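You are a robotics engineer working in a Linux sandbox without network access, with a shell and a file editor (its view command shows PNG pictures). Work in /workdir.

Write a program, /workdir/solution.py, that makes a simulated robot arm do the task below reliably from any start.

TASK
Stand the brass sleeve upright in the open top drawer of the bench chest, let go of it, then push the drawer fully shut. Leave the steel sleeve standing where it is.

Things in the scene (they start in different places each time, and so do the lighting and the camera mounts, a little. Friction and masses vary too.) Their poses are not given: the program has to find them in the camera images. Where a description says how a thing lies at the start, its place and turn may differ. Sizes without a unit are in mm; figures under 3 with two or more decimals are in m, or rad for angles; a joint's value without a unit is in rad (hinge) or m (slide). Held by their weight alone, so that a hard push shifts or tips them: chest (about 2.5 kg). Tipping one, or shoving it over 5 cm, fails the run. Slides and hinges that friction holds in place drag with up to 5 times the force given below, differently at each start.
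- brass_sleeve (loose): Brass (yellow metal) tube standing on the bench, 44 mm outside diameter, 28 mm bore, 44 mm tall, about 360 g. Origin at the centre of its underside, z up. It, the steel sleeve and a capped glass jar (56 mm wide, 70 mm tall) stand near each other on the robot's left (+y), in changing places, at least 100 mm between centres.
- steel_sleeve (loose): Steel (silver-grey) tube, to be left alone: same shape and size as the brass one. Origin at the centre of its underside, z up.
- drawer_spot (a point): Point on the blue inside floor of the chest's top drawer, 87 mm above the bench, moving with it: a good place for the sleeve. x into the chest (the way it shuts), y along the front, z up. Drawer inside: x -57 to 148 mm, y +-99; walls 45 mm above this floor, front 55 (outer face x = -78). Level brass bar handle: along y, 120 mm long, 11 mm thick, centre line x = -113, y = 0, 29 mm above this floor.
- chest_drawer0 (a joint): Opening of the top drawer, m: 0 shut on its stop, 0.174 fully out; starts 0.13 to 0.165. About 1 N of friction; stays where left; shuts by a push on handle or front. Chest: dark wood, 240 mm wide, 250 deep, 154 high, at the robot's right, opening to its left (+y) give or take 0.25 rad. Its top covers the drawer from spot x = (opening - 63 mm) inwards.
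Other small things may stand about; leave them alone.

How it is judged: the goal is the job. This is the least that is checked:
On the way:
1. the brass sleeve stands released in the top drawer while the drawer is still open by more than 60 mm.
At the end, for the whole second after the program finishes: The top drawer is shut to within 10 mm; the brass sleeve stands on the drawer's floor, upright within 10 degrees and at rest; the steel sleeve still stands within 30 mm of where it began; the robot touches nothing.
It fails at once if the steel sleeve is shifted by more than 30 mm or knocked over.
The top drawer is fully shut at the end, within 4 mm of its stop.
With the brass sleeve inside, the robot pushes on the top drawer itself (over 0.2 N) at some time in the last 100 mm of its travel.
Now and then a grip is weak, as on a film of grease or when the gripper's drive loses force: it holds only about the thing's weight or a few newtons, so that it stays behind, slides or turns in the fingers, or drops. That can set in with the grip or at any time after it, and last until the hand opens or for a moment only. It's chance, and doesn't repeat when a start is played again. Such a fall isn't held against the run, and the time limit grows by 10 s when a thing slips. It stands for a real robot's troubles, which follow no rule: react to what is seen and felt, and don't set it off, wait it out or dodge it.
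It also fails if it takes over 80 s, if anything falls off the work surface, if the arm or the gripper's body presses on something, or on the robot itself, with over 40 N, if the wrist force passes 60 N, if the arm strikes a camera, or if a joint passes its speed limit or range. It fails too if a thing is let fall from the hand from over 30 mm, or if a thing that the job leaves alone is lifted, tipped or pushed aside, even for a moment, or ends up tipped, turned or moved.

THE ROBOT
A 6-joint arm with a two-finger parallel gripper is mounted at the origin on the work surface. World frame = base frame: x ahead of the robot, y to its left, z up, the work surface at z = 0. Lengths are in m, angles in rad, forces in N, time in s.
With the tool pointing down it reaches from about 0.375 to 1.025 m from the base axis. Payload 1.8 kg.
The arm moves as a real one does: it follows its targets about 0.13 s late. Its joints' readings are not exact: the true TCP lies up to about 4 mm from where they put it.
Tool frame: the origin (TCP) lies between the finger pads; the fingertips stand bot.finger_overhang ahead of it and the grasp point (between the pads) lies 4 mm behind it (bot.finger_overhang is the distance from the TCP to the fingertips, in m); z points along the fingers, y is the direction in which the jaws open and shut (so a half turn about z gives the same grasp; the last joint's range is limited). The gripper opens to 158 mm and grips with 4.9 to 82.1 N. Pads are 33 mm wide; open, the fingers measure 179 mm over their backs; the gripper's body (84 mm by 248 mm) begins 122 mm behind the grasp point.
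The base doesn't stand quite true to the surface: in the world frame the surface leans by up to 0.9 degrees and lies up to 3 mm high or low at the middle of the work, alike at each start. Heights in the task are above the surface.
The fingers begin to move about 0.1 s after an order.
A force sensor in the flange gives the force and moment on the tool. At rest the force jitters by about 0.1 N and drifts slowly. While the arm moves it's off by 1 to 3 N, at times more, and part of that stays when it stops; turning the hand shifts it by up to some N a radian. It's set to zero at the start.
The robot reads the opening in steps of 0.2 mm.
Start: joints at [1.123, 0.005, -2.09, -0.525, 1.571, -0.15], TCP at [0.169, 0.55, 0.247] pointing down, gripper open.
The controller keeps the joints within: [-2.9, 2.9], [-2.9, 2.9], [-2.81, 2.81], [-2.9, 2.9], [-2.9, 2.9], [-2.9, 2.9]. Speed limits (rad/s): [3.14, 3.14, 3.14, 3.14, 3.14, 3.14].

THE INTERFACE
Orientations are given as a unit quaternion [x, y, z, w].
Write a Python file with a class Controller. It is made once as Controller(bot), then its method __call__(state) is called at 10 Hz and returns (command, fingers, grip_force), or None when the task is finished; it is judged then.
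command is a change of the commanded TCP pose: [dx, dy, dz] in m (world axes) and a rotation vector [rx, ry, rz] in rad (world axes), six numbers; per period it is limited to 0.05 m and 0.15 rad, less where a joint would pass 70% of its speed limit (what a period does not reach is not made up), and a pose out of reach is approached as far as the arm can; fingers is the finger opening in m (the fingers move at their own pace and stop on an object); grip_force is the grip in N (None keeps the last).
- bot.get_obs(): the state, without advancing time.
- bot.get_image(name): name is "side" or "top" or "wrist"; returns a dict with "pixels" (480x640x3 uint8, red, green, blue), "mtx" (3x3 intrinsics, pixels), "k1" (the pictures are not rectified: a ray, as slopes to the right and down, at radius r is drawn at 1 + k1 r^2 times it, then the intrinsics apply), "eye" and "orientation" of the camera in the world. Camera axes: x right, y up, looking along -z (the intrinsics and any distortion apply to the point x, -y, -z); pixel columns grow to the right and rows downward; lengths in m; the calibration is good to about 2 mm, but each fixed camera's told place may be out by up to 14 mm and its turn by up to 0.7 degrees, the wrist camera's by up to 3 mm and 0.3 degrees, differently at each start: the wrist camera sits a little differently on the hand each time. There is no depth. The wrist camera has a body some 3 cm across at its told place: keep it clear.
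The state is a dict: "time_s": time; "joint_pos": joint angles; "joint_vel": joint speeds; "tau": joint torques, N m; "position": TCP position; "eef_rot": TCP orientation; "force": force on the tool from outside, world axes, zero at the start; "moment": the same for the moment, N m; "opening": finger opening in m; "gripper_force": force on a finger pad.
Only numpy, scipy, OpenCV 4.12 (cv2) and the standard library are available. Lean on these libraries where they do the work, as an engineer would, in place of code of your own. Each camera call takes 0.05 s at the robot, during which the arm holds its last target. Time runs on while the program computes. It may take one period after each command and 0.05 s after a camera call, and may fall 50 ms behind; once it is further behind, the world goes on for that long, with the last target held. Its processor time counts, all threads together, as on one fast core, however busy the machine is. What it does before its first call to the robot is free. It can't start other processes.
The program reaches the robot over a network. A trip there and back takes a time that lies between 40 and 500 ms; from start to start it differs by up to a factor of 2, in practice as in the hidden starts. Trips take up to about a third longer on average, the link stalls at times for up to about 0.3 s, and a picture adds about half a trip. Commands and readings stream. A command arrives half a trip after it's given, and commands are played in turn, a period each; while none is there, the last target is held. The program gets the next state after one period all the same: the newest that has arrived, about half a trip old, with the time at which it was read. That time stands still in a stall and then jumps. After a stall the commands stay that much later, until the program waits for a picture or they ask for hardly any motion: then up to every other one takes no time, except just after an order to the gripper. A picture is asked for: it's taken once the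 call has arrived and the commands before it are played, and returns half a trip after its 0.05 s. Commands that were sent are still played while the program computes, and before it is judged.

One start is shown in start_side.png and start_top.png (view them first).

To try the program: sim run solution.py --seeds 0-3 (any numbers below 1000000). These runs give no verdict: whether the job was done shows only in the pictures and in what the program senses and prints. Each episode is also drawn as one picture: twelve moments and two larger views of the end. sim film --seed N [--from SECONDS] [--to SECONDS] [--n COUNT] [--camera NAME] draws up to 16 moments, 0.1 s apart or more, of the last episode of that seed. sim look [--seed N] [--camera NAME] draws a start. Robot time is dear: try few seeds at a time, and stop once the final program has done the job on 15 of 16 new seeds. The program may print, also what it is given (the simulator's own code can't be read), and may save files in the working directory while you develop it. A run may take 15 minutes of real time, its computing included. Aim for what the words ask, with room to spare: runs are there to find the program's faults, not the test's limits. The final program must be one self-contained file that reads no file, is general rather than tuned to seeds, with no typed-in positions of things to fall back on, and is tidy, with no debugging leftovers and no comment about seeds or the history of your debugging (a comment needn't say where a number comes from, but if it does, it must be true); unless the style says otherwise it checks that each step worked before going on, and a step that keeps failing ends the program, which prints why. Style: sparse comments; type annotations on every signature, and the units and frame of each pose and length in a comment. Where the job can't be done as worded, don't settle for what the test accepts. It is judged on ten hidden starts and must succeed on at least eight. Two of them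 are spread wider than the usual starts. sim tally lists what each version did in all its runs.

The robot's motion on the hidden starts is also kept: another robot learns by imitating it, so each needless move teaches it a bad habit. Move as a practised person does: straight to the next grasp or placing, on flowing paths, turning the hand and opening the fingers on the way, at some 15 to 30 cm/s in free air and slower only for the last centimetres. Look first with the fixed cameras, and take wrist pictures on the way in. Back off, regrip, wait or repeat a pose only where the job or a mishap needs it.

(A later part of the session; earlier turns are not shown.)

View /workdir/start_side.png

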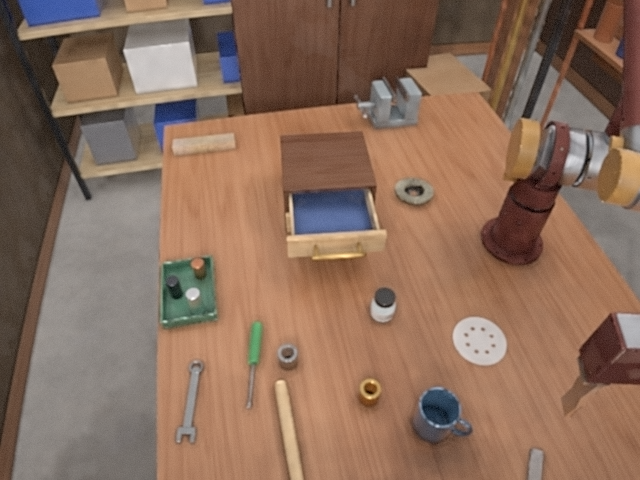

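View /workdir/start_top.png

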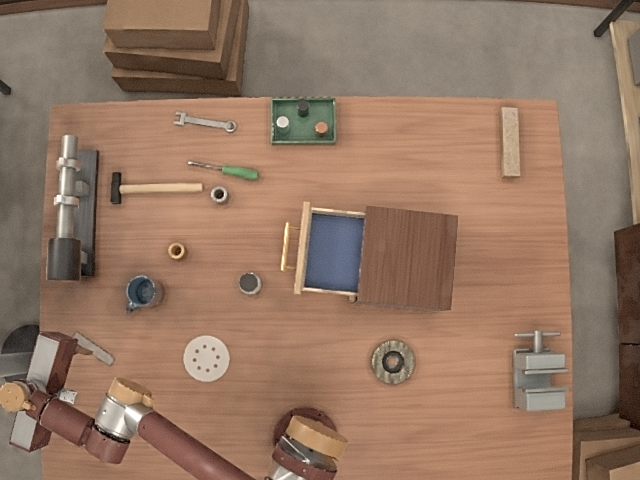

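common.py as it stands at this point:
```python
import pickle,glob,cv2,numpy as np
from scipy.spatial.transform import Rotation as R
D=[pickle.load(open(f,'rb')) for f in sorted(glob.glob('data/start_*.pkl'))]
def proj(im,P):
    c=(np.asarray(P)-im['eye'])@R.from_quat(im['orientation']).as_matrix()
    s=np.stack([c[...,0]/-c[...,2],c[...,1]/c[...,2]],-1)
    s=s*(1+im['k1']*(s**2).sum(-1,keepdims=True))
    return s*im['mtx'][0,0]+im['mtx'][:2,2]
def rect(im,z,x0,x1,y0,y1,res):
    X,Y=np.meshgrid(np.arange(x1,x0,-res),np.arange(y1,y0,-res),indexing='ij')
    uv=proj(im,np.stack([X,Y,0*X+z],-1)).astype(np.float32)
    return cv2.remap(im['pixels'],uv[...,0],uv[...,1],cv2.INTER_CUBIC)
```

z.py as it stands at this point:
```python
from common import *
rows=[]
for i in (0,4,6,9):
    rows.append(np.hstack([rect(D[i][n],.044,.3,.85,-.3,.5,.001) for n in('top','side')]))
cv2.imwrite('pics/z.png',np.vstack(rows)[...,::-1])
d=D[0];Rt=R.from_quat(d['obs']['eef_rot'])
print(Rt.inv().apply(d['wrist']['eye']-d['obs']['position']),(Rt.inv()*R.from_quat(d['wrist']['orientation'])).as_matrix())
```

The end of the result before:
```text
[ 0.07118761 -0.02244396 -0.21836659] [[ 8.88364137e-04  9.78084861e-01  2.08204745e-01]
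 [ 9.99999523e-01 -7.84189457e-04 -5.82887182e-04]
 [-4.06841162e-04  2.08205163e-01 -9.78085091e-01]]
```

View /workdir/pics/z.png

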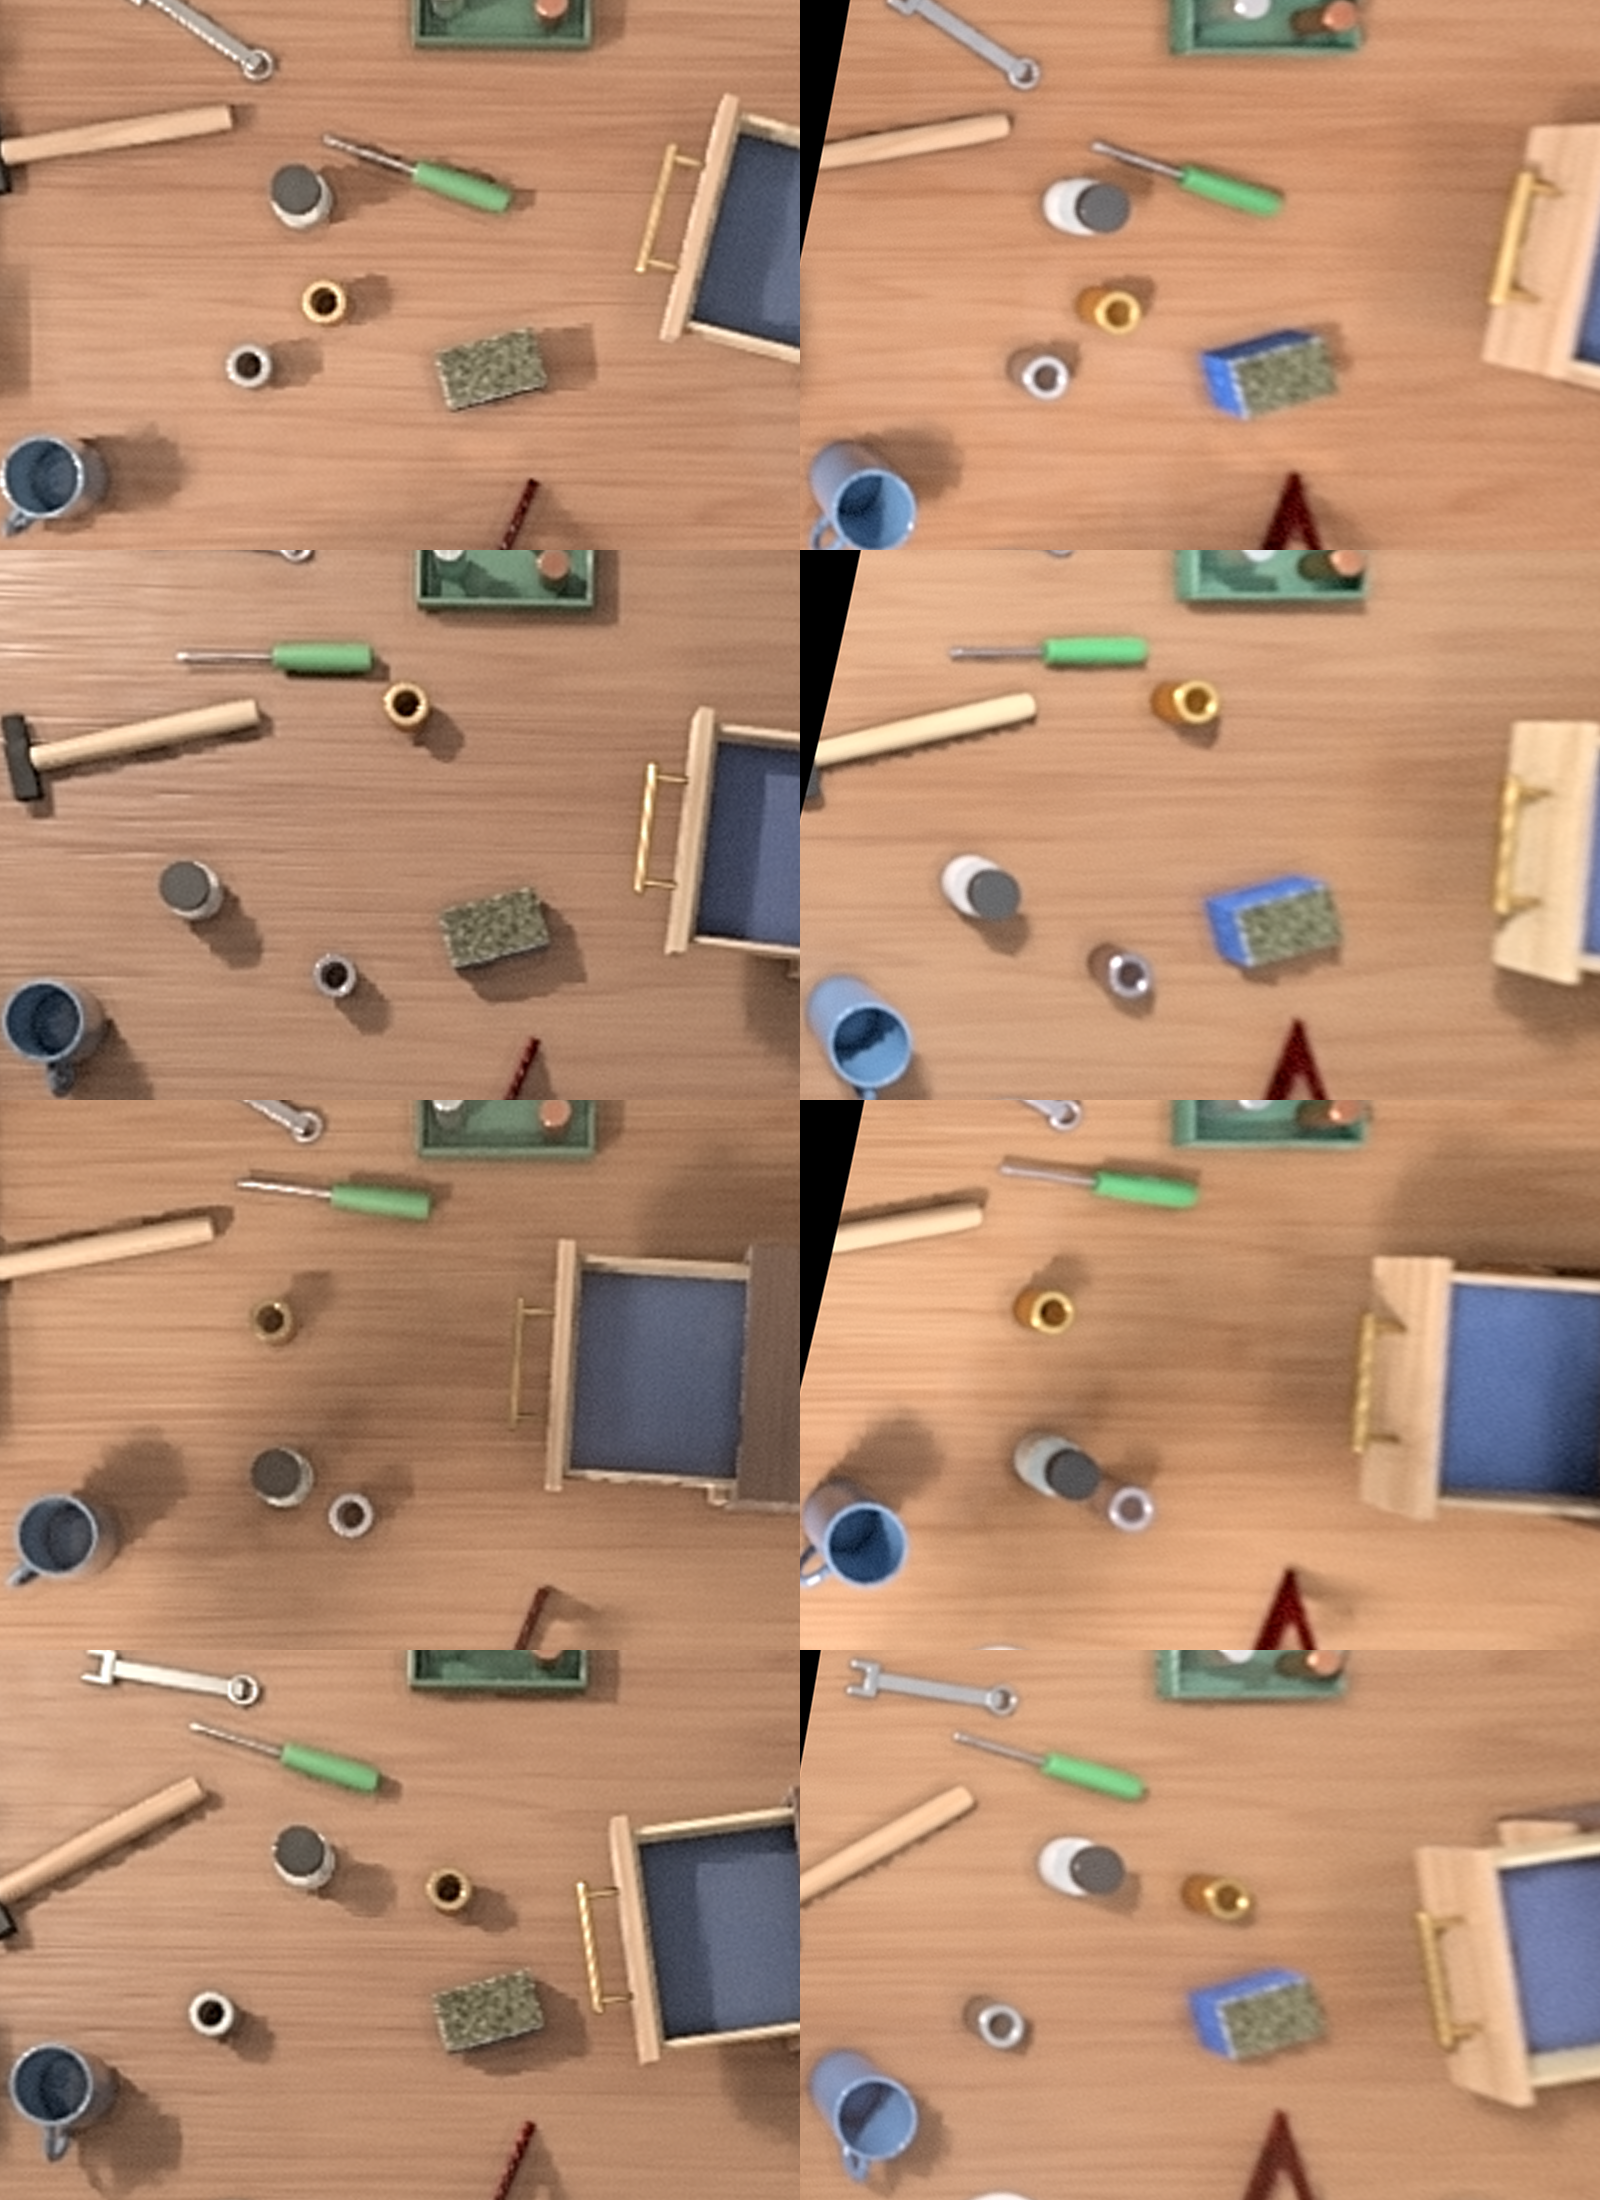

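```bash
cd /workdir; cat > z.py <<'E'
from common import *
rows=[]
for i in (0,4,6,9,11):
    r=[]
    for n in('top','side'):
        im=rect(D[i][n],.044,.25,.9,-.3,.5,.002)
        L=np.log(cv2.GaussianBlur(im.astype(np.float32),(0,0),1)+8)
        y=2*L[...,1]-L[...,0]-L[...,2]; a=L[...,0]-L[...,1]
        gb=L[...,1]-L[...,2]
        print(i,n,np.median(y),np.median(a))
        r.append(np.clip((y-np.median(y))*250+60,0,255)); r.append(np.clip((a-np.median(a))*400+128,0,255))
    rows.append(np.hstack(r))
cv2.imwrite('pics/z.png',np.vstack(rows).astype(np.uint8))
E
python3 z.py
```

View /workdir/pics/z.png

```text
0 top -0.05526018 0.28051925
0 side -0.047065973 0.30116677
4 top -0.04974556 0.24974155
4 side -0.01919365 0.24946737
6 top -0.024975538 0.2695117
6 side -0.004667759 0.27066135
9 top -0.03638172 0.25896287
9 side -0.020719767 0.2638898
11 top -0.054278374 0.26303387
11 side -0.023395061 0.28178263
```

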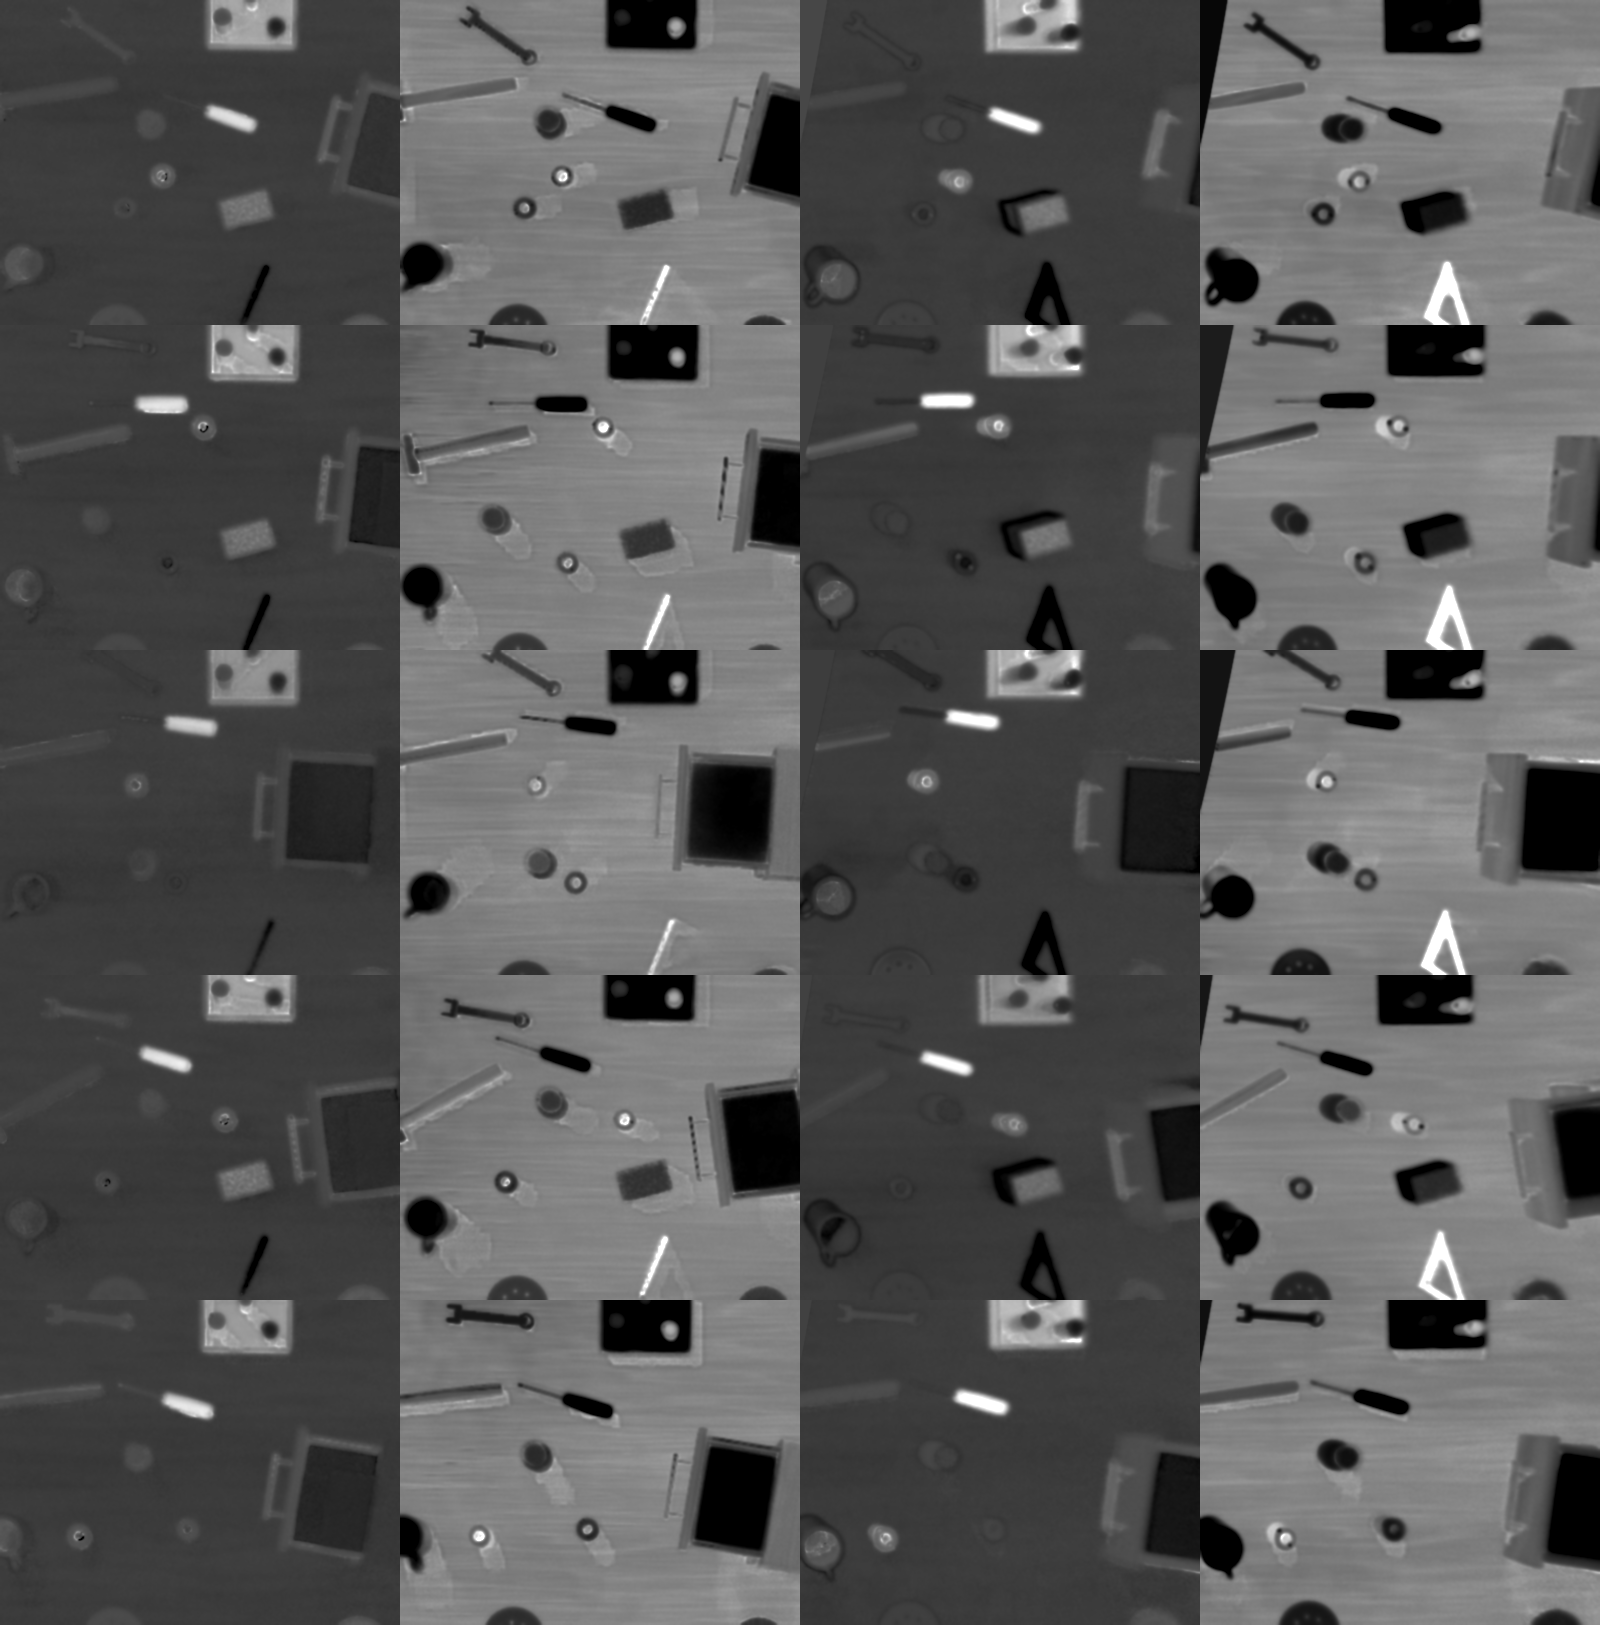

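```bash
cd /workdir; cat > core.py <<'E'
from __future__ import annotations
import cv2, numpy as np
from scipy.optimize import least_squares
from scipy.spatial.transform import Rotation
cv2.setNumThreads(1)
class View:
    def __init__(self, image):
        self.pixels=image['pixels']; self.eye=np.asarray(image['eye'],float)
        self.rot=Rotation.from_quat(image['orientation']).as_matrix()@np.diag([1.,-1,-1])
        self.mtx=np.asarray(image['mtx'],float); self.k1=image['k1']
    def project(self,p):
        c=(p-self.eye)@self.rot
        s=c[...,:2]/c[...,2:]
        r2=np.minimum((s*s).sum(-1,keepdims=True),1.0)
        return s*(1+self.k1*r2)*np.diag(self.mtx)[:2]+self.mtx[:2,2]
    def rays(self,uv):
        s=cv2.undistortPoints(uv.reshape(-1,1,2).astype(float),self.mtx,np.array([self.k1,0,0,0])).reshape(-1,2)
        d=np.c_[s,np.ones(len(s))]@self.rot.T
        return d/-d[:,2:]
    def plan(self,centre,half,z,res):
        xs=centre[0]+np.arange(-half[0],half[0],res); ys=centre[1]+np.arange(-half[1],half[1],res)
        X,Y=np.meshgrid(xs,ys,indexing='ij'); g=np.stack([X,Y,0*X+z],-1)
        uv=self.project(g).astype(np.float32)
        return cv2.remap(self.pixels,uv,None,cv2.INTER_LINEAR),g
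def channels(rgb,blur=1.0):
    L=np.log(cv2.GaussianBlur(rgb.astype(np.float32),(0,0),blur)+8)
    return L[...,1],2*L[...,1]-L[...,0]-L[...,2],L[...,0]-L[...,1]
def annulus(r0,r1,res):
    n=int(r1/res)+1; r=np.hypot(*np.mgrid[-n:n+1,-n:n+1])*res
    k=((r>=r0)&(r<=r1)).astype(np.float32); return k/k.sum()
def ring_map(rgb,res):
    lum,yel,red=channels(rgb,0.7)
    yel-=np.median(yel); red-=np.median(red)
    ring=annulus(.016,.021,res); f=lambda a,k:cv2.filter2D(a,-1,k)
    contrast=f(lum,ring)-f(lum,annulus(0,.011,res))
    brass=np.clip(yel/.15,0,1)*np.clip((red+.22)/.1,0,1)
    return contrast,f(brass,ring)
def drawer_margin(p,eye,rays,lip=0.055):
    x,y,z,yaw,op=p; c,s=np.cos(yaw),np.sin(yaw); M=np.array([[c,-s],[s,c]])
    e=(eye[:2]-[x,y])@M; d=rays[:,:2]@M
    at=lambda h:e+d*(eye[2]-z-h)
    return np.array([.099-abs(at(0)[:,1]),.099-abs(at(.045)[:,1]),at(0)[:,0]+.057,at(.055)[:,0]+.057,op-.063-at(.067)[:,0],op-.063-at(lip)[:,0]])
def blue_mask(rgb):
    f=cv2.GaussianBlur(rgb.astype(np.float32),(0,0),1.0)+4
    return ((f[...,2]-f[...,0])/(f[...,2]+f[...,0])>0.05).astype(np.uint8)
def find_drawer(v):
    m=blue_mask(v.pixels); best=None
    for c in cv2.findContours(m,cv2.RETR_EXTERNAL,cv2.CHAIN_APPROX_NONE)[0]:
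        if len(c)<100: continue
        r=v.rays(c[:,0]); xy=v.eye[:2]+r[:,:2]*(v.eye[2]-.11)
        ctr,size,ang=cv2.minAreaRect(xy.astype(np.float32))
        err=abs(max(size)-.195)+abs(min(size)-.135)+np.prod(size)/cv2.contourArea(xy.astype(np.float32))*.1
        if .2<ctr[0]<1 and abs(ctr[1])<.7 and(best is None or err<best[0]): best=err,ctr,ang,r
    _,ctr,ang,r=best
    yaw=-np.pi/2+(np.radians(ang)+np.pi/4)%(np.pi/2)-np.pi/4
    fit=least_squares(lambda p:drawer_margin([p[0],p[1],.087,p[2],p[3]],v.eye,r).min(0),[*ctr,yaw,.15],loss='soft_l1',f_scale=.002)
    return fit.x,np.median(abs(fit.fun))
E
cat > z.py <<'E'
from common import *
from core import *
import time
for i,d in enumerate(D):
    t=time.time()
    v=View(d['top']); rgb,g=v.plan((.6,.2),(.35,.4),.044,.002)
    c,b=ring_map(rgb,.002); s=np.clip(c,0,.6)*b
    out=[]
    for k in range(2):
        j=np.unravel_index(s.argmax(),s.shape); out.append((g[j][:2].round(3).tolist(),round(float(c[j]),2),round(float(b[j]),2))); cv2.circle(s,(int(j[1]),int(j[0])),20,0,-1)
    v2=View(d['side']); rgb,g=v2.plan(out[0][0],(.06,.06),.044,.002)
    c,b=ring_map(rgb,.002); s=np.clip(c,0,.6)*b;j=np.unravel_index(s.argmax(),s.shape)
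    p,e=find_drawer(v)
    print(i,out,g[j][:2].round(3),c[j].round(2),b[j].round(2),p.round(3),round(e,4),round(time.time()-t,3))
E
python3 z.py
```

```text
0 [([0.55, 0.172], 1.09, 0.75), ([0.538, -0.2], 0.72, 0.36)] [0.536 0.182] 0.6 0.91 [ 0.595 -0.267 -1.825  0.146] 0.0014 0.044
1 [([0.366, 0.274], 0.76, 0.67), ([0.928, 0.202], 0.6, 0.42)] [0.382 0.256] 0.76 0.98 [ 0.427 -0.15  -1.345  0.129] 0.0016 0.033
2 [([0.396, 0.18], 0.83, 0.55), ([0.744, -0.126], 0.52, 0.27)] [0.404 0.198] 0.53 0.92 [ 0.631 -0.158 -1.779  0.139] 0.0013 0.032
3 [([0.596, 0.154], 0.66, 0.69), ([0.69, -0.086], 0.49, 0.39)] [0.604 0.156] 0.48 0.96 [ 0.574 -0.118 -1.788  0.135] 0.0013 0.032
4 [([0.692, 0.092], 1.16, 0.77), ([0.478, -0.2], 0.74, 0.43)] [0.698 0.102] 0.63 0.92 [ 0.543 -0.258 -1.684  0.121] 0.0011 0.033
5 [([0.334, 0.304], 0.64, 0.71), ([0.65, 0.52], 0.57, 0.27)] [0.338 0.324] 0.61 0.99 [ 0.448 -0.239 -1.536  0.122] 0.0011 0.031
6 [([0.63, 0.226], 0.67, 0.56), ([0.938, 0.184], 0.36, 0.31)] [0.638 0.252] 0.65 0.96 [ 0.563 -0.142 -1.634  0.146] 0.0019 0.031
7 [([0.47, 0.2], 0.65, 0.83), ([0.946, 0.204], 0.6, 0.26)] [0.47  0.212] 0.63 0.96 [ 0.541 -0.156 -1.702  0.128] 0.0012 0.03
8 [([0.548, 0.112], 0.86, 0.7), ([0.948, 0.234], 0.47, 0.28)] [0.544 0.112] 0.58 0.99 [ 0.438 -0.215 -1.428  0.15 ] 0.0013 0.03
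9 [([0.608, 0.048], 0.94, 0.66), ([0.65, -0.148], 0.58, 0.27)] [0.602 0.072] 0.48 0.91 [ 0.554 -0.208 -1.437  0.141] 0.0015 0.03
10 [([0.458, 0.332], 0.89, 0.79), ([0.688, -0.124], 0.48, 0.3)] [0.456 0.344] 0.63 0.99 [ 0.571 -0.163 -1.735  0.131] 0.0016 0.031
11 [([0.424, 0.338], 0.81, 0.63), ([0.948, 0.274], 0.59, 0.32)] [0.42 0.33] 0.71 0.98 [ 0.503 -0.158 -1.733  0.132] 0.0014 0.032
12 [([0.56, 0.03], 0.91, 0.65), ([0.794, 0.072], 0.28, 0.27)] [0.598 0.03 ] 0.51 0.91 [ 0.518 -0.343 -1.801  0.124] 0.0013 0.032
13 [([0.628, 0.058], 0.76, 0.71), ([0.51, 0.26], 0.71, 0.25)] [0.602 0.042] 0.65 1.0 [ 0.65  -0.156 -1.673  0.109] 0.0024 0.032
```

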